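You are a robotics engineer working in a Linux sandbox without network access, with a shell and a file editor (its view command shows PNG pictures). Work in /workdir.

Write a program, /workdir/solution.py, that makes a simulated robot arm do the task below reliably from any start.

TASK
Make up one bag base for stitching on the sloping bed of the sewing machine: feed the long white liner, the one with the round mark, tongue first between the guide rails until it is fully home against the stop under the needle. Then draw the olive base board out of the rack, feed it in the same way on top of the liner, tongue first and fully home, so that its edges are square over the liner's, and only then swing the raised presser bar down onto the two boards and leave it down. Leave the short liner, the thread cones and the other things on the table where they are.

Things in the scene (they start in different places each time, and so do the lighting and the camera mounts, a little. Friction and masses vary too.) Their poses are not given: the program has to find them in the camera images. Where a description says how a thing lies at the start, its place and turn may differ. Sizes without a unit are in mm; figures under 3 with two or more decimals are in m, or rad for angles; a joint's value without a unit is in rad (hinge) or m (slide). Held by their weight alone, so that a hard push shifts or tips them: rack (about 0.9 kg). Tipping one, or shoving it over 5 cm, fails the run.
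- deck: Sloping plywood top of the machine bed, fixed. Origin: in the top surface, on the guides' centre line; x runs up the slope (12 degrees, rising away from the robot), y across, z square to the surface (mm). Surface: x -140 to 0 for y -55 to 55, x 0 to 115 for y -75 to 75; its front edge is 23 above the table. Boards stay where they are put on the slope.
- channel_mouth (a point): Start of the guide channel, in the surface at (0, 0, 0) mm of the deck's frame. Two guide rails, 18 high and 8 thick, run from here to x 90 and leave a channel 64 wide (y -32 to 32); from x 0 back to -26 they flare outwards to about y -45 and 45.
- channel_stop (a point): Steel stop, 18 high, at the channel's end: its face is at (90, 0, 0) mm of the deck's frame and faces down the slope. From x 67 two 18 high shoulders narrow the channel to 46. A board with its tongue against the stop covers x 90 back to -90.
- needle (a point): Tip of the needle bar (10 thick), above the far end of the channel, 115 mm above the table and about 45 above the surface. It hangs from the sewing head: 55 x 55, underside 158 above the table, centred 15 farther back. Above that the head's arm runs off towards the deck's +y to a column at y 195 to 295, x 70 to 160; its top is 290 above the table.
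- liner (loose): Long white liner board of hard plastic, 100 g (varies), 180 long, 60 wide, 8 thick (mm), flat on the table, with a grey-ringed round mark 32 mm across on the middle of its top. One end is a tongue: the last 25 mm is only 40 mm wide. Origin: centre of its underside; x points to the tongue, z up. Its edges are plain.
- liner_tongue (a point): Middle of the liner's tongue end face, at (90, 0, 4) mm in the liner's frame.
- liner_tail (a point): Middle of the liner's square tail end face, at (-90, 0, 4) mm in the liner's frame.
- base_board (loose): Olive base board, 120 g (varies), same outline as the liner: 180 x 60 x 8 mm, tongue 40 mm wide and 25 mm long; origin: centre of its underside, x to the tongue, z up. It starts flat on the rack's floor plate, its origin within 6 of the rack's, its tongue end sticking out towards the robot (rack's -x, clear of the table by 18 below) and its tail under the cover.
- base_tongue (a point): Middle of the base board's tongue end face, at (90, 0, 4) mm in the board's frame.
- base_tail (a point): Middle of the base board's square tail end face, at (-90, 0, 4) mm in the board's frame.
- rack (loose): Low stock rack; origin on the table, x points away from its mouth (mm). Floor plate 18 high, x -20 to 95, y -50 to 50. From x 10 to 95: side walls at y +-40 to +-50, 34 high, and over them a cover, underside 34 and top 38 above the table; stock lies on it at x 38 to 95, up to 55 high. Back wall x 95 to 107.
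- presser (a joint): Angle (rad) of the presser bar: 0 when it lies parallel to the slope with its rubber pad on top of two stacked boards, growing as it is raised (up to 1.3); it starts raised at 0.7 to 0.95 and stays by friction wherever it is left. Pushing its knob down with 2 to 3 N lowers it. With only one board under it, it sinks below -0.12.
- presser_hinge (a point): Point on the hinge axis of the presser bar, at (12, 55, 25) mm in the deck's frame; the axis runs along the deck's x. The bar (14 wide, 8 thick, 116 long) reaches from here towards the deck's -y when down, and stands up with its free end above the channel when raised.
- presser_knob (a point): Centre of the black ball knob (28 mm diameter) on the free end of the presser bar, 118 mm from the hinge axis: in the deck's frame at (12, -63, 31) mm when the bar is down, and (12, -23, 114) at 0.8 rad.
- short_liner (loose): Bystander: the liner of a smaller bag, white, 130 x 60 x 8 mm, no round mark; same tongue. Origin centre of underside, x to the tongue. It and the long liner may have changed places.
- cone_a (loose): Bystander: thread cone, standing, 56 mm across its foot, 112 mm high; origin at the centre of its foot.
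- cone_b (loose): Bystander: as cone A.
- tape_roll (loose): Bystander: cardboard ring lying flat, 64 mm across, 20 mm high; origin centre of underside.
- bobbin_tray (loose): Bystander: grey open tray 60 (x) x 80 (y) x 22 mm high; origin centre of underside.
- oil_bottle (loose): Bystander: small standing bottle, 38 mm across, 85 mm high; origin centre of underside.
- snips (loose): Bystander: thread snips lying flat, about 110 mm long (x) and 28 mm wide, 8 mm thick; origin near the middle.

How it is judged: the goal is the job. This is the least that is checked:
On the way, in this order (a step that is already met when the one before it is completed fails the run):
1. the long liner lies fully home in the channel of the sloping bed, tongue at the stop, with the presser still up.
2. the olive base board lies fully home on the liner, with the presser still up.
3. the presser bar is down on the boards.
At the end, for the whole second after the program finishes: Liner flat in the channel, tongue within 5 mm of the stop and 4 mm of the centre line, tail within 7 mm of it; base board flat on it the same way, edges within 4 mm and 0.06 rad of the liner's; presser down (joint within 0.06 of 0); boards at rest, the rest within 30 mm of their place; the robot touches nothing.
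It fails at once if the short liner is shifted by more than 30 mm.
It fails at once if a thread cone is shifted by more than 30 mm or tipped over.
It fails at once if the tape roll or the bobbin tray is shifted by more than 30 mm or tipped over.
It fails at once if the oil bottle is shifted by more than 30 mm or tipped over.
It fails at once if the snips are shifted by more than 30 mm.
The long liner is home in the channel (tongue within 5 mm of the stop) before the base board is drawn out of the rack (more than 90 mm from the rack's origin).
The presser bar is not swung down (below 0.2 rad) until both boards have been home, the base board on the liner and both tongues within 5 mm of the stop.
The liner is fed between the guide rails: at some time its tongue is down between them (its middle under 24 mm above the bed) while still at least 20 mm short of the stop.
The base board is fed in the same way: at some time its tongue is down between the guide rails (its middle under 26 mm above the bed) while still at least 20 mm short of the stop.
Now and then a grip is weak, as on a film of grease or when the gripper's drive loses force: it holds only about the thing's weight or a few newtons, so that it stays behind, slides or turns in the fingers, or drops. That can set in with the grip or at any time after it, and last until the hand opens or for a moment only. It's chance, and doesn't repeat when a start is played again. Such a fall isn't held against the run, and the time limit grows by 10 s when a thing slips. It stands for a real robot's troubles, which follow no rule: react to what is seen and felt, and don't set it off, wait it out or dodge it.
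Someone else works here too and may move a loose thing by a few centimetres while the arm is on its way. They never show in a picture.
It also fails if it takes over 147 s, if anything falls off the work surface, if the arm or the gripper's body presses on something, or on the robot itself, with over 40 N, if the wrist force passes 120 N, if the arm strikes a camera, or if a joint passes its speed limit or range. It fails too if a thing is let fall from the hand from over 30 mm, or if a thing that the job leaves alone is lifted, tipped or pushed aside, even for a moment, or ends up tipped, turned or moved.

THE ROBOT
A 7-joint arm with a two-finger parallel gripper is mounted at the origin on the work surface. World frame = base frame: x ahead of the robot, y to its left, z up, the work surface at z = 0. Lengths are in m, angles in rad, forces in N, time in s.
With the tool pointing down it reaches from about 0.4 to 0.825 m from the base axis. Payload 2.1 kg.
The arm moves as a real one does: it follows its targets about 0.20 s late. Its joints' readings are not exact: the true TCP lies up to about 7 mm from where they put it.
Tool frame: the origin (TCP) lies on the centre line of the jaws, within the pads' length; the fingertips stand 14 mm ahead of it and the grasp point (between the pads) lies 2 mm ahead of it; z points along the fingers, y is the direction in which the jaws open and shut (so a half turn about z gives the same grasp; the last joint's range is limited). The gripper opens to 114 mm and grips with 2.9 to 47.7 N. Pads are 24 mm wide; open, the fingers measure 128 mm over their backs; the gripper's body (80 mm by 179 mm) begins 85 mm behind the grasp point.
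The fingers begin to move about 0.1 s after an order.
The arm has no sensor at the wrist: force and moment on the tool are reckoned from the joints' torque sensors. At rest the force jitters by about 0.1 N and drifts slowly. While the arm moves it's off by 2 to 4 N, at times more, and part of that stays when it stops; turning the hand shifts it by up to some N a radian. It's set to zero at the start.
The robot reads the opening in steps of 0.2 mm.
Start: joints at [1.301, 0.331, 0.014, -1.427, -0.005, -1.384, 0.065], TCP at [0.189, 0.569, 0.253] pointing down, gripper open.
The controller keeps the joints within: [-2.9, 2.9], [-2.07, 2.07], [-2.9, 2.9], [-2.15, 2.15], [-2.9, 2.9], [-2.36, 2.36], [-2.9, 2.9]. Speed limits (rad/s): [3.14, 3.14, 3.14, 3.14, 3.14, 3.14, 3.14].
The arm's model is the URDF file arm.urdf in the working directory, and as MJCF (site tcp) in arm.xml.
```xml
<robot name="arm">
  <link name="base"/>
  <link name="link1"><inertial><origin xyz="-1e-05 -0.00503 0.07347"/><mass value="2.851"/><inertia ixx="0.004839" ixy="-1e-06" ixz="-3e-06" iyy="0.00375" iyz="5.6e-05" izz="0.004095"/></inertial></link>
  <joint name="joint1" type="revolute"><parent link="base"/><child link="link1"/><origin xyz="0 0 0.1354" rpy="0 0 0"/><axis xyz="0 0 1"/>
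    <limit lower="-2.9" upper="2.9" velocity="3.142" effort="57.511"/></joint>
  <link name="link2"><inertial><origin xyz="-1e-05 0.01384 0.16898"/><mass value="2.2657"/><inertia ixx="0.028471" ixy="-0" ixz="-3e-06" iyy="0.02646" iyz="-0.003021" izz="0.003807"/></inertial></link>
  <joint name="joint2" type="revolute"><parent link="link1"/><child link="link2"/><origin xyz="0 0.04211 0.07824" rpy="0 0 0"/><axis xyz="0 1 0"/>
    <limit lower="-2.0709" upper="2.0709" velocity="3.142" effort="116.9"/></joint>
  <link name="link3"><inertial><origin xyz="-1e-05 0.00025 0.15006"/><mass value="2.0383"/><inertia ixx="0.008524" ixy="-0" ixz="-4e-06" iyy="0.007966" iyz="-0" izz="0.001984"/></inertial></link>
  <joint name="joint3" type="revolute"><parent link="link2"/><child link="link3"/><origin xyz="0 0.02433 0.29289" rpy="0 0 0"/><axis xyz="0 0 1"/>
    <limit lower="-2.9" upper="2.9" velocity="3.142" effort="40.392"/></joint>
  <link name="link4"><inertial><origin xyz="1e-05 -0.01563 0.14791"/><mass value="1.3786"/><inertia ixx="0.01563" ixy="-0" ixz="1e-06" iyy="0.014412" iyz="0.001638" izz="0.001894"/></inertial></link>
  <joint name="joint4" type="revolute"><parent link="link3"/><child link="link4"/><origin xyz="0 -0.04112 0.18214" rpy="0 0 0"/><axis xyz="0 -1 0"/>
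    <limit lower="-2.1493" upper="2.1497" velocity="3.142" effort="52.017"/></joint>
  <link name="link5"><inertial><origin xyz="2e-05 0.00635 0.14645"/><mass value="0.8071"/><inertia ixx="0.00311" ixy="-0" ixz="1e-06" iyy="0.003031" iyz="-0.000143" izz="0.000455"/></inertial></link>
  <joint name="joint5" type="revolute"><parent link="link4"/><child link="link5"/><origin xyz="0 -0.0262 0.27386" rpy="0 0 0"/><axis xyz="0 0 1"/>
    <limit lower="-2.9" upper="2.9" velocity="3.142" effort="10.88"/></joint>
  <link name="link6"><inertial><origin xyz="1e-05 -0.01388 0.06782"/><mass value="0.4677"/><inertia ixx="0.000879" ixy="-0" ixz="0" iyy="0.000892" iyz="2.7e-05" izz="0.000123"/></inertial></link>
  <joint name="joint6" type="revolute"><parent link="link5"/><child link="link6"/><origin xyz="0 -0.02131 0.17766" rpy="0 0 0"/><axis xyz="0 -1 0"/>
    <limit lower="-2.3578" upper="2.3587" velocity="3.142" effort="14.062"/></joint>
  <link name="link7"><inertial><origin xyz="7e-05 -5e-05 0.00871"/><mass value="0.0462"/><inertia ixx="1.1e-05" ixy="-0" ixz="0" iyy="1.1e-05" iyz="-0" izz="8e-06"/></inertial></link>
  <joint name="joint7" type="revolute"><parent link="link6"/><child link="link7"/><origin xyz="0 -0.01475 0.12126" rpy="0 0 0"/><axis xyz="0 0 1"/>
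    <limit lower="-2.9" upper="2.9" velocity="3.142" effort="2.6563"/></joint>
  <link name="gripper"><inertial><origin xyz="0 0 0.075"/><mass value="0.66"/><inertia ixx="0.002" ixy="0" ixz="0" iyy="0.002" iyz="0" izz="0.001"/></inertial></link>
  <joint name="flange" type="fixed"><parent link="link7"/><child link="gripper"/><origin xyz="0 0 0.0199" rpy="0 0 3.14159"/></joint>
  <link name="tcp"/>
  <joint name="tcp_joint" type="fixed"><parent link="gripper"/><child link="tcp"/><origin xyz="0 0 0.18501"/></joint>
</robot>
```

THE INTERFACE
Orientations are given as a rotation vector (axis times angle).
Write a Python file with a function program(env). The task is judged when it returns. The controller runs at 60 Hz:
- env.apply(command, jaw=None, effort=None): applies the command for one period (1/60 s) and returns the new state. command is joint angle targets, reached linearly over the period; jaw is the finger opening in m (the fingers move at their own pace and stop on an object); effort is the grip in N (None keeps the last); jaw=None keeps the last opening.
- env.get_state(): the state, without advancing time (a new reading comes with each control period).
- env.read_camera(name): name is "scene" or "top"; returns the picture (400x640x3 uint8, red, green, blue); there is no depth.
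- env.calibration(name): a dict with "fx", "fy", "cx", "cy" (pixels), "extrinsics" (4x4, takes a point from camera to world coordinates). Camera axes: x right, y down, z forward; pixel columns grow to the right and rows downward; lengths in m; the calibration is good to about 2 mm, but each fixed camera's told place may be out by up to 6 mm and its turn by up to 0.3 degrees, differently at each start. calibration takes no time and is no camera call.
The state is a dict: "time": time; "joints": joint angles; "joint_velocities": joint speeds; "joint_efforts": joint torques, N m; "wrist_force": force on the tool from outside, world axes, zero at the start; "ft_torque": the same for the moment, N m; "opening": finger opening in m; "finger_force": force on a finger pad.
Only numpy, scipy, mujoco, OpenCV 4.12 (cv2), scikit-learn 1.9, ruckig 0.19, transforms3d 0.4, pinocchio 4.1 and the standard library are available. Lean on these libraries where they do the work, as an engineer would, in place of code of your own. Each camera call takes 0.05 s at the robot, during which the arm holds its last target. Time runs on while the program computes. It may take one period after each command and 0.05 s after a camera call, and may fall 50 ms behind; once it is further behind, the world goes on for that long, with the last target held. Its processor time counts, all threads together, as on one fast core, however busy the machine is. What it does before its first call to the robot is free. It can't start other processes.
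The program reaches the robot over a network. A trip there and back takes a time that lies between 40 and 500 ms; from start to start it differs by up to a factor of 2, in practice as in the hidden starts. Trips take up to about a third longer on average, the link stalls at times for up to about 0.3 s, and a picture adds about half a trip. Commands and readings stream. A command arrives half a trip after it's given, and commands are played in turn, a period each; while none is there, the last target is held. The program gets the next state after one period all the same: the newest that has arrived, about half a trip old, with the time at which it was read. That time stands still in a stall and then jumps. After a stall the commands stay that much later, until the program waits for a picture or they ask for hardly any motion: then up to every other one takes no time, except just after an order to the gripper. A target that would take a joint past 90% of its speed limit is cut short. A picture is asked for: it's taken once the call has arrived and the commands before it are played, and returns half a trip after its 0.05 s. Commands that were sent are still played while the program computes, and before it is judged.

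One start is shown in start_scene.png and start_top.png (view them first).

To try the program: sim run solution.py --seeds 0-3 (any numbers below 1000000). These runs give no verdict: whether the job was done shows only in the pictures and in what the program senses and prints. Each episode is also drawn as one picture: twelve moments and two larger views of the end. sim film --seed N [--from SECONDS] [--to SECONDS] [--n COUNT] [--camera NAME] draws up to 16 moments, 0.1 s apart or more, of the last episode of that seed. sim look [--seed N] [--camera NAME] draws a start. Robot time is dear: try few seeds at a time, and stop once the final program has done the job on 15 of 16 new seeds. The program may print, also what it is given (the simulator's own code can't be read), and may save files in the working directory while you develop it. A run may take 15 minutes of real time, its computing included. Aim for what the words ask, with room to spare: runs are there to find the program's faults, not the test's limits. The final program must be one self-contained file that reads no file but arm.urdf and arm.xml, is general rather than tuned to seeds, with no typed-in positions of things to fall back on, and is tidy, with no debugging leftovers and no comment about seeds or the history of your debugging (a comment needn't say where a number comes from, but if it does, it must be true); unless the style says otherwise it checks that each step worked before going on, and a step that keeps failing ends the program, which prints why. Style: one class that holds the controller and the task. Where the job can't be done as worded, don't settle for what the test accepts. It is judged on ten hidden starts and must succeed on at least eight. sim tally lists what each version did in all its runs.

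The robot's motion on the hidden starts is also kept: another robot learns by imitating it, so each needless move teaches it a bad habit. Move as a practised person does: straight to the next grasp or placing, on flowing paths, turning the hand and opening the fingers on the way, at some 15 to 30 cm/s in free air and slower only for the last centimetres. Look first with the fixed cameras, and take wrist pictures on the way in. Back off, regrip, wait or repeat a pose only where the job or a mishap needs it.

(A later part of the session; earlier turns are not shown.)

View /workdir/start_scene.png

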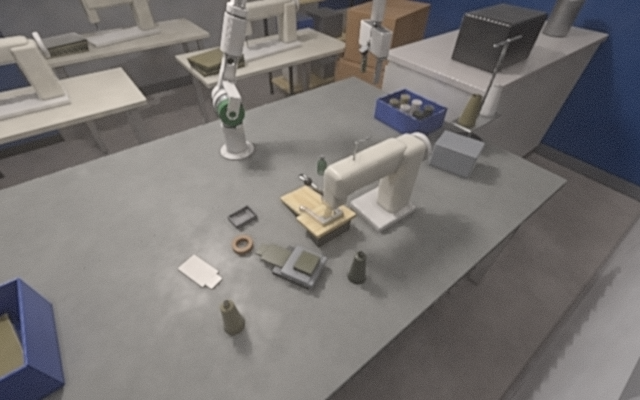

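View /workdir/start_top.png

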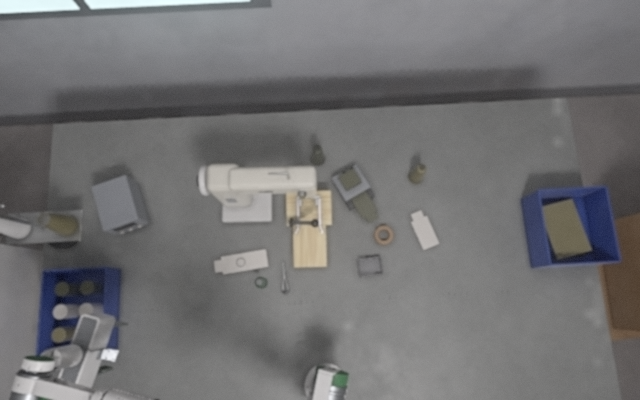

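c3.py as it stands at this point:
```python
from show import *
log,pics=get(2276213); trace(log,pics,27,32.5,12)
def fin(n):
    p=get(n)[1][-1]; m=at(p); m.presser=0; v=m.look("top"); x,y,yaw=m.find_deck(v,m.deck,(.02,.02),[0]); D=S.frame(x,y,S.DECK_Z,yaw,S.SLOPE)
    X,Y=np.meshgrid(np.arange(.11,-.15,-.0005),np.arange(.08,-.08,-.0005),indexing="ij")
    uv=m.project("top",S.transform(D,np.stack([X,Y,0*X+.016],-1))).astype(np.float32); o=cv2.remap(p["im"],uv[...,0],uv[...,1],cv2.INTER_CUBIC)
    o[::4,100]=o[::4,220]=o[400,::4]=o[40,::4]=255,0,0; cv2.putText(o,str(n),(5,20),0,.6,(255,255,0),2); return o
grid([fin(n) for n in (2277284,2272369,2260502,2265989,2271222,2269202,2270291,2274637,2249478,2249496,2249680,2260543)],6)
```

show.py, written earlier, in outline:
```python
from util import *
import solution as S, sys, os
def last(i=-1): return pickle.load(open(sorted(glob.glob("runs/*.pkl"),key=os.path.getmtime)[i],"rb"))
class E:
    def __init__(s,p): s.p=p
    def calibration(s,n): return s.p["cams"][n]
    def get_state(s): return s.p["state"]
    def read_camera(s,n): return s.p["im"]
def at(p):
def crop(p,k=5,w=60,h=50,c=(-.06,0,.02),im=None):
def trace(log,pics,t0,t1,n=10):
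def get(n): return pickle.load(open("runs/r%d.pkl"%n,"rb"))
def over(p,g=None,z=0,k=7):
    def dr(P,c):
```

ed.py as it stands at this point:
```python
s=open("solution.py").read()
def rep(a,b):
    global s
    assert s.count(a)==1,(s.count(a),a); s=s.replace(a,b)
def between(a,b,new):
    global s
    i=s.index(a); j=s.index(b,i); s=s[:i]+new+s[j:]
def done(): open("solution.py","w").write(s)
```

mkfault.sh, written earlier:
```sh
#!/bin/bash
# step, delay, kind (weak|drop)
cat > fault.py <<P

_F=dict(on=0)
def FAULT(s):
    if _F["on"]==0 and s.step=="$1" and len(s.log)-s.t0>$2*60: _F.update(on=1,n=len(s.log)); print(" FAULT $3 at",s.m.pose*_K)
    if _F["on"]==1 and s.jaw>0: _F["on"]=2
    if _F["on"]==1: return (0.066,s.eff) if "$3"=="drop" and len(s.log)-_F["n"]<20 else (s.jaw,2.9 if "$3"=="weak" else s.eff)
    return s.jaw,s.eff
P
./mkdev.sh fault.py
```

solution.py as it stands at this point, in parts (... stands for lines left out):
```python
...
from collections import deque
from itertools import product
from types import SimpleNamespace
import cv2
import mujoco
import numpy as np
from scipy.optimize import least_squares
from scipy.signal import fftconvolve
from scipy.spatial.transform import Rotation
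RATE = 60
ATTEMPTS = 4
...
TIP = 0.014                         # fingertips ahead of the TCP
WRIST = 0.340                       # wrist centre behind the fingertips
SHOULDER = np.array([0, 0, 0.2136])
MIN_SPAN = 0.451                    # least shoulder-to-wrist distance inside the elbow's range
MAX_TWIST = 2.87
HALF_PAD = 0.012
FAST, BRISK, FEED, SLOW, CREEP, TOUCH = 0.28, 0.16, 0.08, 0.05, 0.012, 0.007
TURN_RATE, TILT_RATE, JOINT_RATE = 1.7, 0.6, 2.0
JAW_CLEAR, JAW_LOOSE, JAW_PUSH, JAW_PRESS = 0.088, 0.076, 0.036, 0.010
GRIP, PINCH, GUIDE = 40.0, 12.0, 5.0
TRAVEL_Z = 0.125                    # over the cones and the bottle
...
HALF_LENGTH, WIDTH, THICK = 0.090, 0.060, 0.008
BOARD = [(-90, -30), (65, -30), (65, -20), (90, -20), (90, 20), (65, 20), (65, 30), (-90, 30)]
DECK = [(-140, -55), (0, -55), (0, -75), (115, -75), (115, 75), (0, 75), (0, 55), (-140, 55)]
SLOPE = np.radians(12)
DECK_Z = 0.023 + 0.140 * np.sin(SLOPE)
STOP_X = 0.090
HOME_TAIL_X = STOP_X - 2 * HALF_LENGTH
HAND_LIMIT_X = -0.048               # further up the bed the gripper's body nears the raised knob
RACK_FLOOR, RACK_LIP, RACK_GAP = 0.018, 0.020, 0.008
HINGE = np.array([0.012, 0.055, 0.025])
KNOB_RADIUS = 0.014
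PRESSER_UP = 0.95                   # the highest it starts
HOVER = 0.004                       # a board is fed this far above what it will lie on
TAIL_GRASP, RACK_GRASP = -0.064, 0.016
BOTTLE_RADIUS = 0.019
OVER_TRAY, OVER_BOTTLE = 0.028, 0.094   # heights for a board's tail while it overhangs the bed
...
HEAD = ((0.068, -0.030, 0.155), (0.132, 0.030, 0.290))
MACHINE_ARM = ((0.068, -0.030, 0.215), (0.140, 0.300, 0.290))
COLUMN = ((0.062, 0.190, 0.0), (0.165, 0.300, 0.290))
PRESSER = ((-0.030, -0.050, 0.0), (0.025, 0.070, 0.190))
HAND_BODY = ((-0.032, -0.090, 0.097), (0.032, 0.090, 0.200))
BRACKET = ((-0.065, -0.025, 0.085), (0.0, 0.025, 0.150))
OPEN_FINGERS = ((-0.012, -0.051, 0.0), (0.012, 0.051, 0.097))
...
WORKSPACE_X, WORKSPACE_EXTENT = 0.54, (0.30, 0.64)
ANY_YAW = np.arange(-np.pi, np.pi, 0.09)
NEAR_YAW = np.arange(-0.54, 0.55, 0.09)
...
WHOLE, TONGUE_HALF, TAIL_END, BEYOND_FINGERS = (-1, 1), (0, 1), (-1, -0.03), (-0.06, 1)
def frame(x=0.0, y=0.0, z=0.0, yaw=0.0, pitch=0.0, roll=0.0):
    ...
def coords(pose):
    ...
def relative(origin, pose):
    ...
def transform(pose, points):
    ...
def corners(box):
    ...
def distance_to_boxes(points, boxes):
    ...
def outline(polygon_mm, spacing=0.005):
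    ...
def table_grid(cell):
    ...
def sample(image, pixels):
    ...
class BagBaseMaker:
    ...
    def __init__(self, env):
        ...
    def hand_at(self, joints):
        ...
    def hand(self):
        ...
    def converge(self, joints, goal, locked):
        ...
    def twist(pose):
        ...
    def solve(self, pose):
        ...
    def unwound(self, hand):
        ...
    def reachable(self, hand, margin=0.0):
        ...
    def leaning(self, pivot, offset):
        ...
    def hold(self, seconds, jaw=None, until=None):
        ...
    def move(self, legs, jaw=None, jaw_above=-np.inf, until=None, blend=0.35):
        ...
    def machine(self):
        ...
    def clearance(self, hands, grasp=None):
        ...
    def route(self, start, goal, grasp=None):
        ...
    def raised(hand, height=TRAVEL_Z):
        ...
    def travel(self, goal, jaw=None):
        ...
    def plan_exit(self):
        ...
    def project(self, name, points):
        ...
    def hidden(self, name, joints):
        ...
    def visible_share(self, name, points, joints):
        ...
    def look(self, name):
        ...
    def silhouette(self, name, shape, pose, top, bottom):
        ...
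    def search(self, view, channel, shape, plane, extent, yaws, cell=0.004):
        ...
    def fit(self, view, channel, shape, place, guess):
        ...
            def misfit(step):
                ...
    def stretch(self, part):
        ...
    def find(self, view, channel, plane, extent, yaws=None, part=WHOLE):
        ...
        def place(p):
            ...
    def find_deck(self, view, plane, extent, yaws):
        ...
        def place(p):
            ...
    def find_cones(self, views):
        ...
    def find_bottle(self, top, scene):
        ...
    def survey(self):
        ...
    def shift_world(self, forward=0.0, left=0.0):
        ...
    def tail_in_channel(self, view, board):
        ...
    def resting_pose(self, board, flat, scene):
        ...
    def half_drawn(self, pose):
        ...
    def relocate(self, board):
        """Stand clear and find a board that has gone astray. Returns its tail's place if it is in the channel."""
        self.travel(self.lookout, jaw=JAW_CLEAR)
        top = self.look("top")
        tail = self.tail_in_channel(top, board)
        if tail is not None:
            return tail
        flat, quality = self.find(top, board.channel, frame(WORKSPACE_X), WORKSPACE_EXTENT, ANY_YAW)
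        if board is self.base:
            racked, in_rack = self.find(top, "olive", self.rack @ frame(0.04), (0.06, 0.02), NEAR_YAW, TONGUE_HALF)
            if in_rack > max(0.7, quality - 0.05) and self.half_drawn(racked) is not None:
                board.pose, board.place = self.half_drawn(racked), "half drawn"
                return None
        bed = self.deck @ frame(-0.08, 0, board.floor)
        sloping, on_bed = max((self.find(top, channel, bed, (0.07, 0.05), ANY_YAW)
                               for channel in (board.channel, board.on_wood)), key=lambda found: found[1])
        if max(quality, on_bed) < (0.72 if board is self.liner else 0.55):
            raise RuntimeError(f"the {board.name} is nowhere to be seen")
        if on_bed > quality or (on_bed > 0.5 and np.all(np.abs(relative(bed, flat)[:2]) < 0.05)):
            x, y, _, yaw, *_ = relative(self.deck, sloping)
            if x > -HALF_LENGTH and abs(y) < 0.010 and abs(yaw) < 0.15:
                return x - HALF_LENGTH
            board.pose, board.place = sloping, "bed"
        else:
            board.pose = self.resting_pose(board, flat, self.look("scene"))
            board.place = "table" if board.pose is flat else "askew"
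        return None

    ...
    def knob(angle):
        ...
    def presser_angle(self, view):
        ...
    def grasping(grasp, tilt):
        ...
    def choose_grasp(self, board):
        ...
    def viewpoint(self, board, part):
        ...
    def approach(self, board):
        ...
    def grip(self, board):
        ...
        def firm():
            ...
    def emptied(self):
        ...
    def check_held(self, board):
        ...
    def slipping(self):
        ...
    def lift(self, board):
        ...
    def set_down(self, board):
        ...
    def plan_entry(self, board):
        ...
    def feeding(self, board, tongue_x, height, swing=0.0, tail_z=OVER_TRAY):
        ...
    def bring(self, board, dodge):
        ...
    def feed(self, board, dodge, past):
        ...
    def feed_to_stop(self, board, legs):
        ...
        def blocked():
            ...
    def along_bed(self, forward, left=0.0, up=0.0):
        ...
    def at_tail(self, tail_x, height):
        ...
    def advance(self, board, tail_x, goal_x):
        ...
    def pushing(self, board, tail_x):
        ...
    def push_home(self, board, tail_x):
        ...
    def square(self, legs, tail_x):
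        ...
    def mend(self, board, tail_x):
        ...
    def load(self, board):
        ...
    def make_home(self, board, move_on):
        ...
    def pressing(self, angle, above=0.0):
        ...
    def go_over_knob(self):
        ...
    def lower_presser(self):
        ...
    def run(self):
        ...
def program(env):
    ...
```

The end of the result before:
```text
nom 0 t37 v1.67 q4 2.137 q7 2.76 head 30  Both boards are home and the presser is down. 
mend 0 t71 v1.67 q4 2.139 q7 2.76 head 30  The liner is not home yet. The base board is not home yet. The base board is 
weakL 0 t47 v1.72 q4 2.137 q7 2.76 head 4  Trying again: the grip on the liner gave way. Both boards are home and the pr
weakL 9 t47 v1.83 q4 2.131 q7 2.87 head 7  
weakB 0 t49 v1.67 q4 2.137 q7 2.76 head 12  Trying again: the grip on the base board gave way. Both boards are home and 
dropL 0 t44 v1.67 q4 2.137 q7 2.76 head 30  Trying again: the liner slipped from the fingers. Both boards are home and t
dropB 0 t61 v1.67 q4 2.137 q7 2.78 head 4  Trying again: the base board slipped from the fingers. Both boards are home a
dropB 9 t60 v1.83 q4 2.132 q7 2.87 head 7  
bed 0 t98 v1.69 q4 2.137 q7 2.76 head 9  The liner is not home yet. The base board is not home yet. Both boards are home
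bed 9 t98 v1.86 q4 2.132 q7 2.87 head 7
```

```bash
cd /workdir && ./mkfault.sh "feed liner" 0.0 drop; cp dev.py fa.py; ./mkfault.sh "feed base board" 0.0 drop; cp dev.py fb.py; (sim run fa.py --seeds 10 > a.txt; sim run fb.py --seeds 0 > b.txt); cat a.txt b.txt | grep -v "bottle\|1 run"; sim tally | tail -3
```

```text
seed 10: ran (76.14 s, 0.38 s of it while the program computed)
  peaks (forces smoothed over 0.04 s; joint_speed as a share of its limit): {'wrist_N': 27.79, 'joint_speed': 0.57}
  printed:
     1.3 presser 0.88
     1.3 pic 1 top white [-153.7 -417.1  107.9] 1.00
     1.3 pic 1 top olive [  59.1 -199.9 -171.2] 1.00
     6.9 pic 2 scene white [-3.9 -0.7 -0.1] 1.00
     10.4 gripped table -64 z1.5 open 60.4
     15.1 pic 3 scene white [-4.  13.9  2.7] 0.89
     FAULT drop at [393.4  97.3  74.5  -7.9   0.4   0. ]
    Trying again: the liner slipped from the fingers.
     20.4 pic 4 top pale [-7.8 14.3 -0. ] 0.67
     20.4 tail None
     20.4 pic 4 top white [-92.6  90.3   1. ] 1.00
     20.4 pic 4 top white [-53.    9.2   7.9] 1.00
     20.4 pic 4 top pale [-52.9   9.    7.8] 1.00
     21.3 relocated None askew [445.8  88.7  22.7   0.2  11.4   0. ]
     24.6 pic 6 scene white [-1.3  1.1  0.9] 0.85
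     28.2 gripped askew 0 z1.5 open 59.5
     35.7 pic 7 scene white [-1.9 -3.5  0.5] 1.00
     38.0 gripped table -64 z1.5 open 59.5
     42.8 pic 8 scene white [ 4.6 -0.2 -0.2] 0.85
     47.0 stop at 93.2 left 0.2
     51.0 pic 9 scene olive [-0.6  1.8  0.7] 0.97
     51.0 pic 9 scene pale [21.7 -1.9 -0. ] 0.94
     51.0 tail -88.3
     53.1 gripped rack 16 z1.5 open 59.7
     57.8 pic 10 scene olive [-13.    0.1  -0.2] 0.75
     63.7 push from -160 True -4.2
     67.6 pic 11 scene drab [24.3 -3.  -0. ] 1.00
     67.6 tail -85.7
     72.3 presser -0.04
     72.3 pressed 10.2 N at [ 0.1 -1.4 -3.3]
    Both boards are home and the presser is down.
    FINAL t=72.3 tail x -90.5 y -1.1 q 1.00 presser -0.04
    runs/r2284092.pkl deck [575.9  62.5  -7.9] qmax [214. 268.]
seed 10 drawn, picture: /workdir/pics/film_52_10.png
seed 0: ran (72.84 s, 0.39 s of it while the program computed)
  peaks (forces smoothed over 0.04 s; joint_speed as a share of its limit): {'wrist_N': 34.11, 'joint_speed': 0.56}
  printed:
     1.4 presser 0.78
     1.4 pic 1 top white [ 29.5 265.  -88.6] 1.00
     1.4 pic 1 top olive [  33.2 -261.4  177.1] 0.91
     4.7 pic 2 top white [0.8 0.1 0. ] 1.00
     8.3 gripped table -64 z1.6 open 59.7
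     12.1 pic 3 scene white [ 6.  11.4  1.1] 0.89
     16.1 stop at 91.0 left 0.3
     20.1 pic 4 scene olive [-2.7  4.3 -1.2] 0.98
     20.1 pic 4 scene pale [19.4 -1.7 -0. ] 0.82
     20.1 tail -90.6
     22.3 gripped rack 16 z1.6 open 59.5
     27.2 pic 5 scene olive [-9.5 -6.8 -0.7] 0.75
     FAULT drop at [463.5  17.   70.7 -11.2   9.8  -0. ]
    Trying again: the base board slipped from the fingers.
     33.3 pic 6 top drab [10.5 -8.4 -0. ] 0.33
     33.3 tail None
     33.3 pic 6 top olive [-104.3  -67.    28.3] 0.91
     33.3 pic 6 top olive [ 36.  -16.  -30.9] 0.00
     33.3 pic 6 top olive [-37.3 -37.8 -94.1] 0.30
     33.3 pic 6 top drab [  35.7  -43.7 -162.1] 0.36
     34.2 relocated None askew [433.9 -65.9  22.8  29.4  14.5   0. ]
     38.0 pic 8 scene olive [-3.   2.6  2.6] 0.90
     42.8 gripped askew 30 z1.6 open 60.7
     50.5 pic 9 top olive [-0.5 -2.3  4.8] 0.90
     52.7 gripped table -64 z1.6 open 59.5
     56.3 pic 10 scene olive [ 1.9 -1.9  0.8] 0.87
     60.2 stop at 91.6 left -0.4
     64.1 pic 11 scene drab [22.9 -7.4 -0. ] 0.69
     64.1 tail -87.1
     69.0 presser -0.02
     69.0 pressed 10.3 N at [ 0.   1.1 -3.4]
    Both boards are home and the presser is down.
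    FINAL t=69.0 tail x -90.4 y -5.8 q 0.81 presser -0.02
    runs/r2285712.pkl deck [570.1  -4.6 -11.2] qmax [214. 276.]
seed 0 drawn, picture: /workdir/pics/film_53_0.png
version 25, fa.py: 1 runs, on seeds 10; peak wrist force 28 N, highest fall 16 mm, largest shift of a thing to be left alone 0 mm
version 26, fb.py: 1 runs, on seeds 0; peak wrist force 34 N, highest fall 13 mm, largest shift of a thing to be left alone 7 mm
The program as it stands hasn't run.
```

```bash
cd /workdir && sed -i '/trace(log/d; s/^grid.*/grid([fin(2285712),fin(2284092),cv2.resize(over(get(2285712)[1][11],None,.008),(616,520))[:,:320],cv2.resize(over(get(2285712)[1][11],None,.008),(616,520))[:,296:]],4)/' c3.py && python c3.py; python - <<'E'
from show import *
log,pics=get(2285712); trace(log,pics,57.5,63,12)
E
```

View /workdir/pics/a.png

```text
57.58 [-99.9   0.4  20.   -0.   -2.6] [-156.7    0.3   45.6    0.1  -11.4] [ 2.3 -3.9 -1.8] 59.5 40.0 0.22
57.77 [-84.9   0.4  14.9  -0.   -0.7] [-143.1    0.3   38.5    0.    -9.3] [ 2.7 -3.2 -1.4] 60.0 5.0 0.24
58.01 [-75.    0.4  13.   -0.   -0. ] [-126.     0.4   31.    -0.    -6.6] [ 1.3 -2.4 -1.1] 60.0 5.0 0.25
58.19 [-72.4   0.4  13.    0.   -0. ] [-113.4    0.4   25.6   -0.    -4.7] [ 0.9 -3.4 -0.1] 60.0 5.0 0.24
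58.41 [-70.    0.4  13.    0.    0. ] [-97.8   0.3  19.1  -0.   -2.3] [ 3.3 -2.7 -1.3] 60.0 5.0 0.23
58.58 [-67.6   0.4  13.    0.   -0. ] [-88.7  -0.3  14.2   0.   -1.1] [ 1.9 -2.2 -0.6] 60.0 5.0 0.13
58.78 [-65.2   0.4  13.    0.    0. ] [-77.4   0.1  12.8   0.   -0.2] [ 2.2 -2.5 -1.7] 60.0 5.0 0.05
59.02 [-62.8   0.4  13.    0.   -0. ] [-72.3   0.4  12.8  -0.   -0. ] [ 1.7 -2.7 -1.8] 59.5 40.3 0.03
59.21 [-60.4   0.4  13.    0.    0. ] [-69.7   0.3  12.9   0.    0. ] [ 2.  -3.1 -1.9] 59.5 40.0 0.03
59.41 [-58.    0.4  13.    0.    0. ] [-67.3   0.4  13.    0.    0. ] [ 2.5 -2.5 -2. ] 59.5 40.0 0.03
59.58 [-55.6   0.4  13.    0.    0. ] [-65.2   0.5  13.    0.    0. ] [ 2.3 -2.7 -1.4] 59.5 40.0 0.03
59.76 [-53.2   0.4  13.   -0.   -0. ] [-64.2   0.3  12.7   0.   -0.1] [ 1.  -2.5 -1.7] 59.5 40.0 0.03
59.99 [-54.7   0.3  13.   -0.    0. ] [-64.2   0.2  12.    0.   -0.4] [-2.6 -2.2 -0.6] 59.5 40.0 0.02
60.12 [-63.2   0.   13.    0.   -0. ] [-64.2   0.1  11.6   0.   -0.6] [-4.  -1.7 -0.5] 59.5 40.0 0.02
60.33 [-63.2   0.   13.   -0.    0. ] [-64.2   0.1  11.    0.1  -0.9] [-6.7 -1.3  0.9] 59.5 40.0 0.02
60.55 [-63.2   0.   13.   -0.    0. ] [-64.1   0.   10.3   0.1  -1.2] [-9.1 -1.3  1.3] 59.5 40.0 0.02
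60.81 [-64.4   0.   10.4   0.    0. ] [-64.2   0.   10.6   0.   -0.9] [-5.5 -1.5  0.4] 59.5 40.0 0.08
60.98 [-67.8   0.    2.4   0.   -0. ] [-64.2  -0.1  11.4   0.   -0.5] [-1.5 -2.3 -0.2] 59.5 40.0 0.02
61.17 [-68.   0.   2.   0.  -0.] [-59.2  -1.7  12.5  -0.2   0.2] [ 5.2 -4.  -0.2] 69.9 0.0 0.28
61.41 [-68.   0.   2.   0.  -0.] [-60.6  -1.1  13.4  -0.2   0.2] [ 3.9 -2.8 -0.2] 76.0 0.0 0.02
61.55 [-68.   0.   2.   0.  -0.] [-62.5  -0.6  12.3  -0.1   0.1] [ 3.5 -3.  -0.2] 76.0 0.0 0.07
61.72 [-68.   0.   2.   0.  -0.] [-65.4   0.    7.3  -0.    0.2] [ 3.6 -3.6 -0.7] 76.0 0.0 0.08
61.89 [-68.   0.   2.   0.  -0.] [-67.4  -0.    3.4  -0.    0.1] [ 4.3 -1.9 -0.1] 73.8 0.0 0.02
62.18 [-68.   -0.    9.5   0.   -0. ] [-67.8  -0.2   2.6  -0.    0. ] [ 3.8 -2.2  4.2] 60.0 12.0 0.00
62.42 [-65.4  -0.4  45.8   0.   -0. ] [-67.4   0.    2.3  -0.    0.1] [ 5.1 -2.  -0.7] 60.9 0.0 0.09
62.58 [-56.5  -1.8  99.9   0.   -0. ] [-67.9  -0.1   1.6  -0.    0. ] [ 4.4 -2.7 -0.1] 74.8 0.0 0.00
62.77 [-38.8  -2.9 145.1   0.   -0. ] [-68.   -0.1   1.6  -0.    0. ] [ 4.3 -2.8 -0.1] 76.0 0.0 0.00
```

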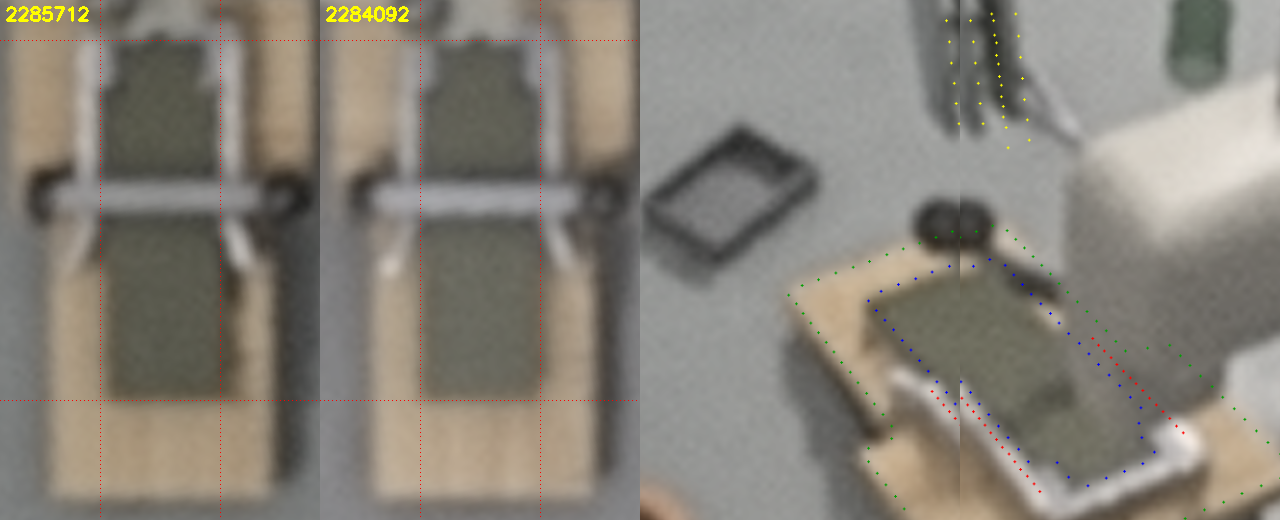

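```bash
cd /workdir && cat > e1.py <<'E'
from ed import *
rep("np.all(np.abs(relative(bed, flat)[:2]) < 0.05)","np.all(np.abs(relative(bed, flat)[:2]) < 0.06)")
done()
E
python e1.py; awk 'length>120{print FILENAME": "FNR": "length}' solution.py; python -m pyflakes solution.py 2>/dev/null; sed -n '1,72p;500,575p;600,970p' solution.py
```

```text
solution.py: 326: 122
solution.py: 351: 121
solution.py: 856: 121
"""Make up one bag base: feed the liner, feed the base board onto it, lower the presser.

Poses are 4x4 frames. The hand's frame has its origin between the fingertips, z towards the
wrist and y along the jaws; x points to the tongue of a held board, which keeps the bracket on
the gripper's back away from the machine. A "grasp" is the place along a board's x where it is held.

The cameras give places to within about a centimetre. Touch supplies the rest: the table gives the
height, the guide rails the channel's line and the stop its end.
"""
from collections import deque
from itertools import product
from types import SimpleNamespace

import cv2
import mujoco
import numpy as np
from scipy.optimize import least_squares
from scipy.signal import fftconvolve
from scipy.spatial.transform import Rotation

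RATE = 60
ATTEMPTS = 4

# Arm and hand
TIP = 0.014                         # fingertips ahead of the TCP
WRIST = 0.340                       # wrist centre behind the fingertips
SHOULDER = np.array([0, 0, 0.2136])
MIN_SPAN = 0.451                    # least shoulder-to-wrist distance inside the elbow's range
MAX_TWIST = 2.87
HALF_PAD = 0.012
FAST, BRISK, FEED, SLOW, CREEP, TOUCH = 0.28, 0.16, 0.08, 0.05, 0.012, 0.007
TURN_RATE, TILT_RATE, JOINT_RATE = 1.7, 0.6, 2.0
JAW_CLEAR, JAW_LOOSE, JAW_PUSH, JAW_PRESS = 0.088, 0.076, 0.036, 0.010
GRIP, PINCH, GUIDE = 40.0, 12.0, 5.0
TRAVEL_Z = 0.125                    # over the cones and the bottle

# Boards, rack and machine
HALF_LENGTH, WIDTH, THICK = 0.090, 0.060, 0.008
BOARD = [(-90, -30), (65, -30), (65, -20), (90, -20), (90, 20), (65, 20), (65, 30), (-90, 30)]
DECK = [(-140, -55), (0, -55), (0, -75), (115, -75), (115, 75), (0, 75), (0, 55), (-140, 55)]
SLOPE = np.radians(12)
DECK_Z = 0.023 + 0.140 * np.sin(SLOPE)
STOP_X = 0.090
HOME_TAIL_X = STOP_X - 2 * HALF_LENGTH
HAND_LIMIT_X = -0.048               # further up the bed the gripper's body nears the raised knob
RACK_FLOOR, RACK_LIP, RACK_GAP = 0.018, 0.020, 0.008
HINGE = np.array([0.012, 0.055, 0.025])
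KNOB_RADIUS = 0.014
PRESSER_UP = 0.95                   # the highest it starts
HOVER = 0.004                       # a board is fed this far above what it will lie on
TAIL_GRASP, RACK_GRASP = -0.064, 0.016
BOTTLE_RADIUS = 0.019
OVER_TRAY, OVER_BOTTLE = 0.028, 0.094   # heights for a board's tail while it overhangs the bed

# Boxes as (low corner, high corner): the machine's in its level frame, the hand's in its own
HEAD = ((0.068, -0.030, 0.155), (0.132, 0.030, 0.290))
MACHINE_ARM = ((0.068, -0.030, 0.215), (0.140, 0.300, 0.290))
COLUMN = ((0.062, 0.190, 0.0), (0.165, 0.300, 0.290))
PRESSER = ((-0.030, -0.050, 0.0), (0.025, 0.070, 0.190))
HAND_BODY = ((-0.032, -0.090, 0.097), (0.032, 0.090, 0.200))
BRACKET = ((-0.065, -0.025, 0.085), (0.0, 0.025, 0.150))
OPEN_FINGERS = ((-0.012, -0.051, 0.0), (0.012, 0.051, 0.097))

# Searching the pictures
WORKSPACE_X, WORKSPACE_EXTENT = 0.54, (0.30, 0.64)
ANY_YAW = np.arange(-np.pi, np.pi, 0.09)
NEAR_YAW = np.arange(-0.54, 0.55, 0.09)
# Stretches of a board's x
WHOLE, TONGUE_HALF, TAIL_END, BEYOND_FINGERS = (-1, 1), (0, 1), (-1, -0.03), (-0.06, 1)


def frame(x=0.0, y=0.0, z=0.0, yaw=0.0, pitch=0.0, roll=0.0):
        """Move the cameras and what they have located, so that they agree with the arm."""
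        shift = self.machine[:3, :2] @ [forward, left]
        cameras = [camera["extrinsics"] for camera in self.cameras.values()]
        for pose in cameras + [self.deck, self.rack, self.free_spot, self.bottle, self.base.pose]:
            pose[:3, 3] += shift

    def tail_in_channel(self, view, board):
        """How far up the bed a board's tail lies, or None if it is not on the bed and in line with the channel."""
        points = transform(self.deck, self.stretch(TAIL_END)[0])
        if view.name == "scene" and self.visible_share("scene", points, self.joints) < 0.6:
            view = self.look("top")
        pose, quality = self.find(view, board.on_wood, self.deck @ frame(-0.020, 0, board.floor), (0.028, 0.008),
                                  part=TAIL_END)
        on, behind = (self.project(view.name, transform(pose, corners(((x, -0.018, THICK), (x + 0.010, 0.018, THICK)))))
                      for x in (-0.080, -0.110))
        step = np.median(sample(getattr(view, board.on_wood), on) - sample(getattr(view, board.on_wood), behind))
        if quality < 0.5 or step < 0.08 * np.median(sample(view.grey, behind)):
            return None
        board.pose = pose
        return relative(self.deck, pose)[0] - HALF_LENGTH

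    def resting_pose(self, board, flat, scene):
        """Raise the ends of a board, seen by the top camera, along their rays until the scene camera agrees."""
        points, normals = self.edge[0] + [0, 0, THICK], self.edge[1]
        if np.mean(sample(scene.hidden, self.project("scene", transform(flat, points))) < 0.5) < 0.4:
            return flat
        ends = transform(flat, [[-HALF_LENGTH, 0, THICK], [HALF_LENGTH, 0, THICK]])
        rays = self.cameras["top"]["extrinsics"][:3, 3] - ends
        options = []
        for heights in product(np.arange(0, 0.09, 0.005), repeat=2):
            tail, tongue = ends + rays * (heights / rays[:, 2])[:, None]
            dx, dy, dz = tongue - tail
            pose = frame(*(tail + tongue) / 2, np.arctan2(dy, dx), np.arctan2(dz, np.hypot(dx, dy))) @ frame(z=-THICK)
            inner, outer = (sample(getattr(scene, board.channel), self.project("scene", transform(pose, points + side)))
                            for side in (-0.005 * normals, 0.005 * normals))
            options.append((np.tanh((inner - outer) / 10).mean(), max(heights), pose))
        _, height, pose = max(options, key=lambda option: option[0])
        return flat if height < 0.011 else pose

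    def half_drawn(self, pose):
        """The base board's pose if it still rests on the rack's floor plate, tipped over its lip, else None."""
        out, aside, _, yaw, *_ = relative(self.rack, pose)
        if abs(aside) > 0.025 or abs(yaw) > 0.35 or not -0.03 < out < HALF_LENGTH + RACK_LIP - 0.005:
            return None
        overhang = HALF_LENGTH - RACK_LIP + out
        tip = min(np.arcsin(RACK_FLOOR / overhang), np.arctan2(RACK_GAP, 2 * HALF_LENGTH - overhang))
        tip *= np.clip((out - RACK_LIP) / 0.008 + 0.5, 0, 1)
        return self.rack @ frame(out, aside, 0, yaw) @ frame(RACK_LIP - out, pitch=-tip) @ frame(out - RACK_LIP)

    def relocate(self, board):
        """Stand clear and find a board that has gone astray. Returns its tail's place if it is in the channel."""
        self.travel(self.lookout, jaw=JAW_CLEAR)
        top = self.look("top")
        tail = self.tail_in_channel(top, board)
        if tail is not None:
            return tail
        flat, quality = self.find(top, board.channel, frame(WORKSPACE_X), WORKSPACE_EXTENT, ANY_YAW)
        if board is self.base:
            racked, in_rack = self.find(top, "olive", self.rack @ frame(0.04), (0.06, 0.02), NEAR_YAW, TONGUE_HALF)
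            if in_rack > max(0.7, quality - 0.05) and self.half_drawn(racked) is not None:
                board.pose, board.place = self.half_drawn(racked), "half drawn"
                return None
        bed = self.deck @ frame(-0.08, 0, board.floor)
        sloping, on_bed = max((self.find(top, channel, bed, (0.07, 0.05), ANY_YAW)
                               for channel in (board.channel, board.on_wood)), key=lambda found: found[1])
        if max(quality, on_bed) < (0.72 if board is self.liner else 0.55):
            raise RuntimeError(f"the {board.name} is nowhere to be seen")
        if on_bed > quality or (on_bed > 0.5 and np.all(np.abs(relative(bed, flat)[:2]) < 0.06)):
            x, y, _, yaw, *_ = relative(self.deck, sloping)
            if x > -HALF_LENGTH and abs(y) < 0.010 and abs(yaw) < 0.15:
                return x - HALF_LENGTH
            board.pose, board.place = sloping, "bed"
        else:
            board.pose = self.resting_pose(board, flat, self.look("scene"))
            board.place = "table" if board.pose is flat else "askew"
        return None
        """The grasp and its tilt: upright by the tail, to feed in one go, unless rack, reach or obstacles forbid it."""
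        if board.place in ("rack", "half drawn"):
            drawn = relative(self.rack, board.pose)[0] if board.place == "half drawn" else 0.0
            return np.clip(RACK_GRASP - drawn, TAIL_GRASP, RACK_GRASP), 0.0
        grasps = (TAIL_GRASP, -0.03, 0.0, 0.02) if board.place == "table" else (0.0, -0.03, 0.03, TAIL_GRASP)
        options = []
        for tilt, grasp in product((0.0, -0.15, 0.15, -0.3, 0.3, -0.5, 0.5), grasps):
            hand = board.pose @ self.grasping(grasp, tilt)
            if self.reachable(hand, -0.005):
                obstacles = transform(np.linalg.inv(hand), self.obstacles)
                room = min(distance_to_boxes(obstacles, (HAND_BODY, BRACKET, OPEN_FINGERS)),
                           self.clearance([hand])[0] + 0.008, 0.014)
                options.append((tilt == 0, room, -len(options), grasp, tilt))
        if not options:
            raise RuntimeError(f"the {board.name} lies too close to the arm's base")
        return max(options)[3:]

    def viewpoint(self, board, part):
        """The hand frame nearest to the grasp, and the camera, for which enough of a board stays in view."""
        over = self.raised(board.pose @ frame(self.choose_grasp(board)[0]))
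        points = transform(board.pose, self.stretch(part)[0])
        options = []
        for radius in (0, 0.04, 0.08, 0.12):
            for angle in np.arange(8 if radius else 1) * np.pi / 4:
                hand = over @ frame(radius * np.cos(angle), radius * np.sin(angle))
                if radius == 0 or (self.reachable(hand) and self.clearance([hand])[0] > 0.02):
                    joints = self.solve(self.unwound(hand))
                    share, name = max((self.visible_share(name, points, joints), name) for name in ("scene", "top"))
                    detour = radius + np.linalg.norm(hand[:3, 3] - self.pose[:3])
                    options.append((min(share, 0.6) - 0.5 * detour, share, hand, name))
            _, share, hand, name = max(options, key=lambda option: option[0])
            if share >= 0.6:
                break
        return hand, name

    def approach(self, board):
        """Go over a board and look again, as it may have been moved meanwhile. Returns the picture."""
        part = TONGUE_HALF if board.place in ("rack", "half drawn") else WHOLE
        hand, name = self.viewpoint(board, part)
        self.travel(hand, jaw=JAW_CLEAR)
        view = self.look(name)
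        pose, quality = self.find(view, board.channel, board.pose, (0.06, 0.06), NEAR_YAW, part)
        if board.place == "half drawn":
            pose = self.half_drawn(pose)
        board.sighted = quality > 0.6 and pose is not None
        if board.place in ("askew", "bed"):
            board.sighted = True
        elif board.sighted:
            board.pose = pose
            if board.place == "rack":
                self.rack = pose.copy()
        return view

    def grip(self, board):
        """Come down around a board and close on it. The first time, feel for the table's height."""
        if not board.sighted:
            self.approach(board)
        if not board.sighted:
            board.place = "unknown"
            raise RuntimeError(f"the {board.name} is not where it was")
        board.sighted, (board.grasp, board.tilt) = False, self.choose_grasp(board)
        hand = board.pose @ self.grasping(board.grasp, board.tilt)
        legs = [(self.raised(hand), FAST), (hand @ frame(z=0.06), FAST), (hand @ frame(z=0.02), BRISK)]
        if self.height_known and board.place != "askew":
            self.move(legs + [(hand @ frame(z=0.0015), SLOW)])
        else:
            legs += [(hand @ frame(z=0.006), SLOW), (hand @ frame(z=-0.014), TOUCH)]
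            if self.move(legs, until=lambda: self.state["finger_force"] > 0.5):
                height = relative(hand, self.hand)[2]
                if height > 0.0075 and board.place != "askew":
                    self.obstacles = np.vstack([self.obstacles, self.hand[:3, 3]])
                    raise RuntimeError(f"the fingers came down on something beside the {board.name}")
                self.move([(hand @ frame(z=height + 0.001), SLOW)], blend=0.1)
                if not self.height_known:
                    self.z_error += height
                    self.pose = self.pose - [0, 0, height, 0, 0, 0]

        def firm():
            return self.state["finger_force"] > GRIP / 2 and abs(self.state["opening"] - WIDTH) < 0.003

        self.effort = GRIP
        self.hold(1.8, jaw=0.0, until=lambda: firm() or self.emptied())
        if not firm():
            raise RuntimeError(f"no firm grip on the {board.name}")
        self.height_known = True
        if board.place == "table" and board.tilt == 0:
            self.free_spot = board.pose.copy()

    def emptied(self):
        return self.state["opening"] < WIDTH - 0.008

    def check_held(self, board):
        if self.emptied():
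            raise RuntimeError(f"the {board.name} slipped from the fingers")

    def slipping(self):
        return self.emptied() or self.state["finger_force"] < GRIP / 4

    def lift(self, board):
        """Legs that take a gripped board up to travel height."""
        if board.place == "bed":
            under_presser = transform(np.linalg.inv(self.deck) @ board.pose, self.edge[0])[:, 0].max() + 0.035
            clear = self.leaning(self.along_bed(-max(under_presser, 0), up=0.03), frame())
            return [(self.along_bed(0, up=0.012), SLOW), (clear, FEED), (self.raised(clear), FAST)]
        if board.place in ("table", "askew"):
            hand = frame(*self.pose)
            return [(hand @ frame(z=0.015), BRISK), (self.raised(hand), FAST)]
        # The tongue goes up as far as the cover allows, to pass over things in front of the rack.
        drawn, aside, _, yaw, *_ = relative(self.rack, board.pose)
        legs = [(self.rack @ frame(drawn, aside, 0, yaw) @ frame(max(out - drawn, 0) - HALF_LENGTH, 0, 0.001, 0, pitch)
                 @ frame(HALF_LENGTH + board.grasp, 0, 0.0015), speed)
                for out, pitch, speed in ((0.002, 0.05, SLOW), (0.04, 0.07, BRISK), (0.10, 0.10, BRISK))]
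        return legs + [(self.raised(legs[-1][0] @ frame(0.015)), FAST)]

    def set_down(self, board):
        """Lay a badly held board where the liner lay, on an arc about its far end in case that hangs down."""
        here = frame(*self.pose)
        legs, spot, held = [], self.free_spot, self.grasping(board.grasp, board.tilt)
        if np.linalg.norm(relative(spot @ held, here)[[0, 1, 3]] * [1, 1, 0.1]) > 0.08:
            side, lever = (1 if board.grasp <= 0 else -1), HALF_LENGTH + abs(board.grasp)
            arc = [frame(side * lever * (1 - np.cos(a)), 0, lever * np.sin(a) + 0.002) @ held
                   for a in np.linspace(1.45, 0.25, 8)]
            spot = max((spot, spot @ frame(yaw=np.pi)), key=lambda spot: (
                all(self.reachable(spot @ hand) for hand in arc + [held]),
                min(0.02, *self.clearance([spot @ hand for hand in arc], board.grasp))))
            up = self.raised(here, 0.19)
            up[:3, 3] -= 0.025 * self.machine[:3, 0]
            legs = [(up, BRISK)] + self.route(up, self.raised(spot @ arc[0], 0.19), board.grasp)
            legs += [(spot @ hand, BRISK) for hand in arc]
        legs += [(spot @ frame(z=0.02) @ held, BRISK), (spot @ frame(z=0.003) @ held, SLOW)]
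        dropped = self.move(legs, until=lambda: self.state["opening"] < WIDTH / 2)
        board.pose, board.place = spot.copy(), "unknown" if dropped else "table"
        self.hold(0.2)
        self.hold(0.4, jaw=JAW_CLEAR)
        self.plan_exit()

    # ---------------------------------------------------------------- feeding

    def plan_entry(self, board):
        """How a board's tail keeps off the bottle: (swing, tail height), and the tongue's place when it is past.

        Held near its tail, the board goes in nose down. Held further forward, that would bring the
        gripper's body onto the knob, so it goes in swung aside about the channel's mouth."""
        x, y, *_ = relative(self.machine, self.bottle)
        past = x + BOTTLE_RADIUS + 2 * HALF_LENGTH + 0.010
        overlap = WIDTH / 2 + BOTTLE_RADIUS + 0.012 - abs(y)
        dodge = 0.0, OVER_TRAY
        if past > -0.030 and board.grasp < -0.02 and overlap > -0.010:
            dodge = 0.0, OVER_BOTTLE
        elif past > -0.030 and overlap > 0:
            dodge = np.copysign(np.arctan2(overlap, -x), y), OVER_TRAY
        else:
            past = -np.inf
        return dodge, np.clip(past, -0.008, 0.026)

    def feeding(self, board, tongue_x, height, swing=0.0, tail_z=OVER_TRAY):
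        """The hand that holds a board's tongue at this place over the channel, and its tail above `tail_z`."""
        tongue = self.deck @ frame(yaw=swing) @ frame(tongue_x, 0, board.floor + height)
        dip = max(0.0, SLOPE + np.arcsin((tail_z - tongue[2, 3]) / (2 * HALF_LENGTH)))
        return self.leaning(tongue @ frame(pitch=-dip), frame(board.grasp - HALF_LENGTH, 0, 0.001))

    def bring(self, board, dodge):
        """Carry the gripped board to the channel's mouth, and see that it is still held as it should be."""
        origin, legs = frame(*self.pose), self.lift(board)
        over = self.deck @ frame(-0.035, 0, 0.08, pitch=-SLOPE) @ frame(yaw=dodge[0])
        legs += self.route(legs[-1][0], self.leaning(over, frame(board.grasp - HALF_LENGTH)), board.grasp)
        legs.append((self.feeding(board, -0.024, 0.028, *dodge), BRISK))
        came_from, board.place = board.place, "hand"
        if self.move(legs, until=self.slipping, blend=0.45) or self.hold(0.3, until=self.slipping):
            moved = np.linalg.norm(relative(origin, self.hand)[:2])
            if not self.hold(0.8, until=lambda: self.state["opening"] < WIDTH / 2) and self.pose[2] > 0.045:
                raise RuntimeError(f"the grip on the {board.name} gave way")
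            if came_from == "table":
                board.place = "table" if moved < 0.03 else "unknown"
            else:
                board.place = "half drawn" if moved < 0.05 else "unknown"
            raise RuntimeError(f"the {board.name} slipped from the fingers")
        view = self.look("scene")
        expected = self.hand @ frame(-board.grasp, 0, -0.001)
        pose, quality = self.find(view, board.channel, expected, (0.032, 0.02), [-0.06, 0, 0.06],
                                  BEYOND_FINGERS if board.grasp < -0.04 else WHOLE)
        ahead, left, _, skew, *_ = relative(self.hand, pose @ frame(board.grasp))
        if quality < (0.6 if board is self.liner else 0.4) or abs(skew) > 0.16 or board.grasp - ahead > 0.050:
            raise RuntimeError(f"the {board.name} has turned or slid in the fingers")
        if board is self.liner:
            self.shift_world(left=-left)
        # After the half turn from the rack, an error of the cameras shows twice: in the grasp and here.
        error = np.clip(ahead / 2, -0.01, 0.01) if came_from != "table" else 0.0
        self.shift_world(forward=-error)
        board.grasp += error - ahead

    def feed(self, board, dodge, past):
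        """Slide the held board between the rails and take it home. True if it met the stop."""
        board.place = "unknown"
        limit = HAND_LIMIT_X + HALF_LENGTH - board.grasp
        past = min(past, limit)
        legs = [(self.feeding(board, x, height, *dodge), speed)
                for x, height, speed in ((-0.016, 0.018, BRISK), (-0.008, HOVER, FEED), (past, HOVER, FEED))]
        legs.append((self.feeding(board, past, HOVER), SLOW))
        if limit >= STOP_X:
            legs += [(self.feeding(board, x, HOVER), FEED) for x in np.linspace(past, STOP_X - 0.010, 7)]
            tongue_x = self.feed_to_stop(board, legs)
        else:
            tongue_x = np.clip(limit, 0.015, 0.050)     # far enough for it not to tip when let go
            self.move(legs + [(self.feeding(board, tongue_x, 0.001), FEED)], until=self.emptied)
            self.check_held(board)
        self.hold(0.3, jaw=JAW_LOOSE)
        return abs(tongue_x - STOP_X) < 0.015 or self.push_home(board, min(tongue_x, STOP_X) - 2 * HALF_LENGTH)

    def feed_to_stop(self, board, legs):
        """Feed until the hand is held back. Returns how far the tongue got.

        Between the rails the grip eases, so that they can turn a skewed board straight."""
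        uphill, running_force = self.deck[:3, 0], -np.inf
        ease, firm = (uphill @ self.feeding(board, x, HOVER)[:3, 3] for x in (0.020, STOP_X - 0.004))
        readings = deque(maxlen=round(0.25 * RATE))

        def blocked():
            nonlocal running_force
            self.effort = GUIDE if ease < uphill @ self.pose[:3] < firm else GRIP
            readings.append((uphill @ self.hand[:3, 3], uphill @ self.state["wrist_force"]))
            (earlier, earlier_force), (reached, force) = readings[0], readings[-1]
            if reached - earlier > 0.002:
                running_force = earlier_force
            stalled = reached - earlier < 0.001 and uphill @ self.trail[0] - reached > 0.001
            return self.emptied() or (stalled and running_force - force > 3.0)

        self.move(legs + [(self.feeding(board, STOP_X + 0.024, HOVER), CREEP)], until=blocked)
        self.check_held(board)
        ahead, left = (relative(self.deck, self.hand) - relative(self.deck, frame(*self.pose)))[:2]
        tongue_x = relative(self.deck, self.hand)[0] + HALF_LENGTH - board.grasp
        # A rail that has pushed the hand aside shows the channel's true line.
        left += np.clip(left, -0.001, 0.001)
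        self.shift_world(left=left)
        self.move([(self.along_bed(ahead + 0.001, left), FEED)], blend=0.2)
        self.hold(0.1)
        return tongue_x

    def along_bed(self, forward, left=0.0, up=0.0):
        """The commanded hand frame, shifted along the deck's axes."""
        return frame(*self.deck[:3, :3] @ [forward, left, up]) @ frame(*self.pose)

    def at_tail(self, tail_x, height):
        """The hand with its fingers on either side of a tail that lies at this place on the bed."""
        return self.leaning(self.deck @ frame(tail_x + 0.010 + 2 * HALF_PAD, 0, height), frame(-HALF_PAD))

    def advance(self, board, tail_x, goal_x):
        """Take a board that lies in the channel by its tail, slide it on, and let go."""
        self.move([(self.at_tail(tail_x, board.floor + 0.0015), BRISK)])
        self.effort = GUIDE
        self.hold(0.35, jaw=0.0)
        self.move([(self.along_bed(goal_x - tail_x, up=0.002), FEED)])
        self.hold(0.3, jaw=JAW_LOOSE)

    def pushing(self, board, tail_x):
        """The hand whose fingers bear on a board's tail at this place, leant to keep their heels off low things."""
        return self.leaning(self.deck @ frame(tail_x, 0, board.floor + THICK, pitch=-0.12), frame(-HALF_PAD, 0, -0.0065))

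    def push_home(self, board, tail_x):
        """Slip behind the board and push it with the fingertips. True if it met the stop."""
        x, y, *_ = relative(self.machine, self.bottle)
        if tail_x < HOME_TAIL_X - 0.020 and tail_x - x < BOTTLE_RADIUS + 0.052 and abs(y) < BOTTLE_RADIUS + 0.062:
            self.advance(board, tail_x, HOME_TAIL_X - 0.012)        # the bottle leaves no room behind it
            tail_x = HOME_TAIL_X - 0.012
        here = relative(self.deck, frame(*self.pose))[0] + HALF_PAD
        back = [(self.pushing(board, x), BRISK) for x in np.linspace(here - 0.030, tail_x - 0.016, 5)]
        self.move(back, jaw=JAW_CLEAR, until=self.emptied)      # readings lag: these still cover the letting go
        self.check_held(board)
        self.effort = GUIDE
        self.hold(0.2, jaw=JAW_PUSH)
        legs = [(self.pushing(board, x), FEED) for x in np.linspace(tail_x - 0.016, HOME_TAIL_X - 0.009, 6)]
        met = self.move(legs + [(self.pushing(board, HOME_TAIL_X + 0.024), CREEP)],
                        until=lambda: min(self.forces) > 2.0 and self.state["opening"] < JAW_PUSH + 0.010)
        beyond = relative(self.pushing(board, HOME_TAIL_X), self.hand)[0]
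        self.move([(self.pushing(board, HOME_TAIL_X + beyond - 0.006), FEED)], blend=0.2)
        self.hold(0.3, jaw=JAW_LOOSE)
        if met and abs(beyond) < 0.014:
            self.shift_world(forward=beyond)
            return True
        return False

    def square(self, legs, tail_x):
        """Pinch the tail of whatever lies in the channel, which brings the edges in line, and let go."""
        self.move(legs + [(self.at_tail(tail_x, 0.002), FEED)])
        self.hold(0.1)
        self.effort = PINCH
        self.hold(0.5, jaw=0.0)
        self.hold(0.3, jaw=JAW_LOOSE)

    def mend(self, board, tail_x):
        """Go back to a board that lies short in the channel and take it home. True if it met the stop."""
        over = self.at_tail(tail_x, 0.03)
        self.travel(self.raised(over), jaw=JAW_CLEAR)
        self.square([(over, BRISK)], tail_x)
        return self.push_home(board, tail_x)

    # ---------------------------------------------------------------- the job

    def load(self, board):
        """Take a board from where it lies and feed it. True if it met the stop."""
        self.grip(board)
        if board.place in ("askew", "bed") or board.tilt:
            self.move(self.lift(board))
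            self.set_down(board)
            if board.place != "table":
                raise RuntimeError(f"the {board.name} slipped from the fingers")
            self.grip(board)
        dodge, past = self.plan_entry(board)
        self.bring(board, dodge)
        return self.feed(board, dodge, past)

    def make_home(self, board, move_on):
        """Get a board home. `move_on` goes to the next step's start and returns a picture to check it by."""
        tail_x = None
        for _ in range(ATTEMPTS):
            if tail_x is None and board.place == "unknown":
                tail_x = self.relocate(board)
            try:
                stopped = self.load(board) if tail_x is None else self.mend(board, tail_x)
                if stopped and board is self.base:
                    self.square([], HOME_TAIL_X)
                self.plan_exit()
                tail_x = self.tail_in_channel(move_on(), board)
                if tail_x is not None and tail_x > HOME_TAIL_X - (0.008 if stopped else 0.003):
                    return
                print(f"The {board.name} is not home yet.")
                self.base.sighted = False
            except RuntimeError as mishap:
                print(f"Trying again: {mishap}.")
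                tail_x = None
                if board.place == "hand":
                    self.set_down(board)
                else:
                    self.hold(0.4, jaw=JAW_CLEAR)
                    self.plan_exit()
        raise RuntimeError(f"the {board.name} would not go home in {ATTEMPTS} tries")

    def pressing(self, angle, above=0.0):
        """The hand with its fingertips on the knob, shifting as the ball rolls under them."""
        return self.deck @ frame(*(self.knob(angle) + [0, 0.006 * angle, KNOB_RADIUS + above]))

    def go_over_knob(self):
        """Rise from the boards to just over the raised knob, closing the fingers once they are clear."""
        self.exit = []
        ready = self.pressing(PRESSER_UP, 0.012)
        legs = [(frame(*self.pose) @ frame(z=0.03), BRISK), (ready @ frame(-0.06), FAST), (ready, FAST)]
        self.move(legs, jaw=JAW_PRESS, jaw_above=self.pose[2] + 0.035)
        return self.look("scene")

    def lower_presser(self):
        """Push the knob round its arc until the pad bears on the boards, and leave it there."""
        angle, legs, down = PRESSER_UP, [], self.pressing(0)
        for _ in range(ATTEMPTS):
            legs += [(self.pressing(a), 0.11) for a in np.linspace(angle, 0.1, 12)]
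            legs += [(self.pressing(0), SLOW), (self.pressing(0, -0.010), 0.005)]
            self.move(legs, until=lambda: min(self.forces) > 2.5 and relative(down, self.hand)[2] < 0.007)
            self.move([(self.pressing(0, 0.04), BRISK), (self.pressing(0, 0.07) @ frame(-0.07), FAST)])
            angle = self.presser_angle(self.look("scene"))
            if angle < 0.11:
                return
            print("The presser is not down yet.")
            angle = max(angle, 0) + 0.1
            legs = [(self.pressing(angle, 0.03) @ frame(-0.07), FAST), (self.pressing(angle, 0.03), FAST)]
        raise RuntimeError(f"the presser would not stay down in {ATTEMPTS} tries")

    def run(self):
        self.survey()
        self.make_home(self.liner, lambda: self.approach(self.base))
        # The liner's tail lies where the hand let go, so its offset is the hand's error on the channel's line.
        self.shift_world(left=-0.7 * relative(self.deck, self.liner.pose)[1])
        self.make_home(self.base, self.go_over_knob)
```

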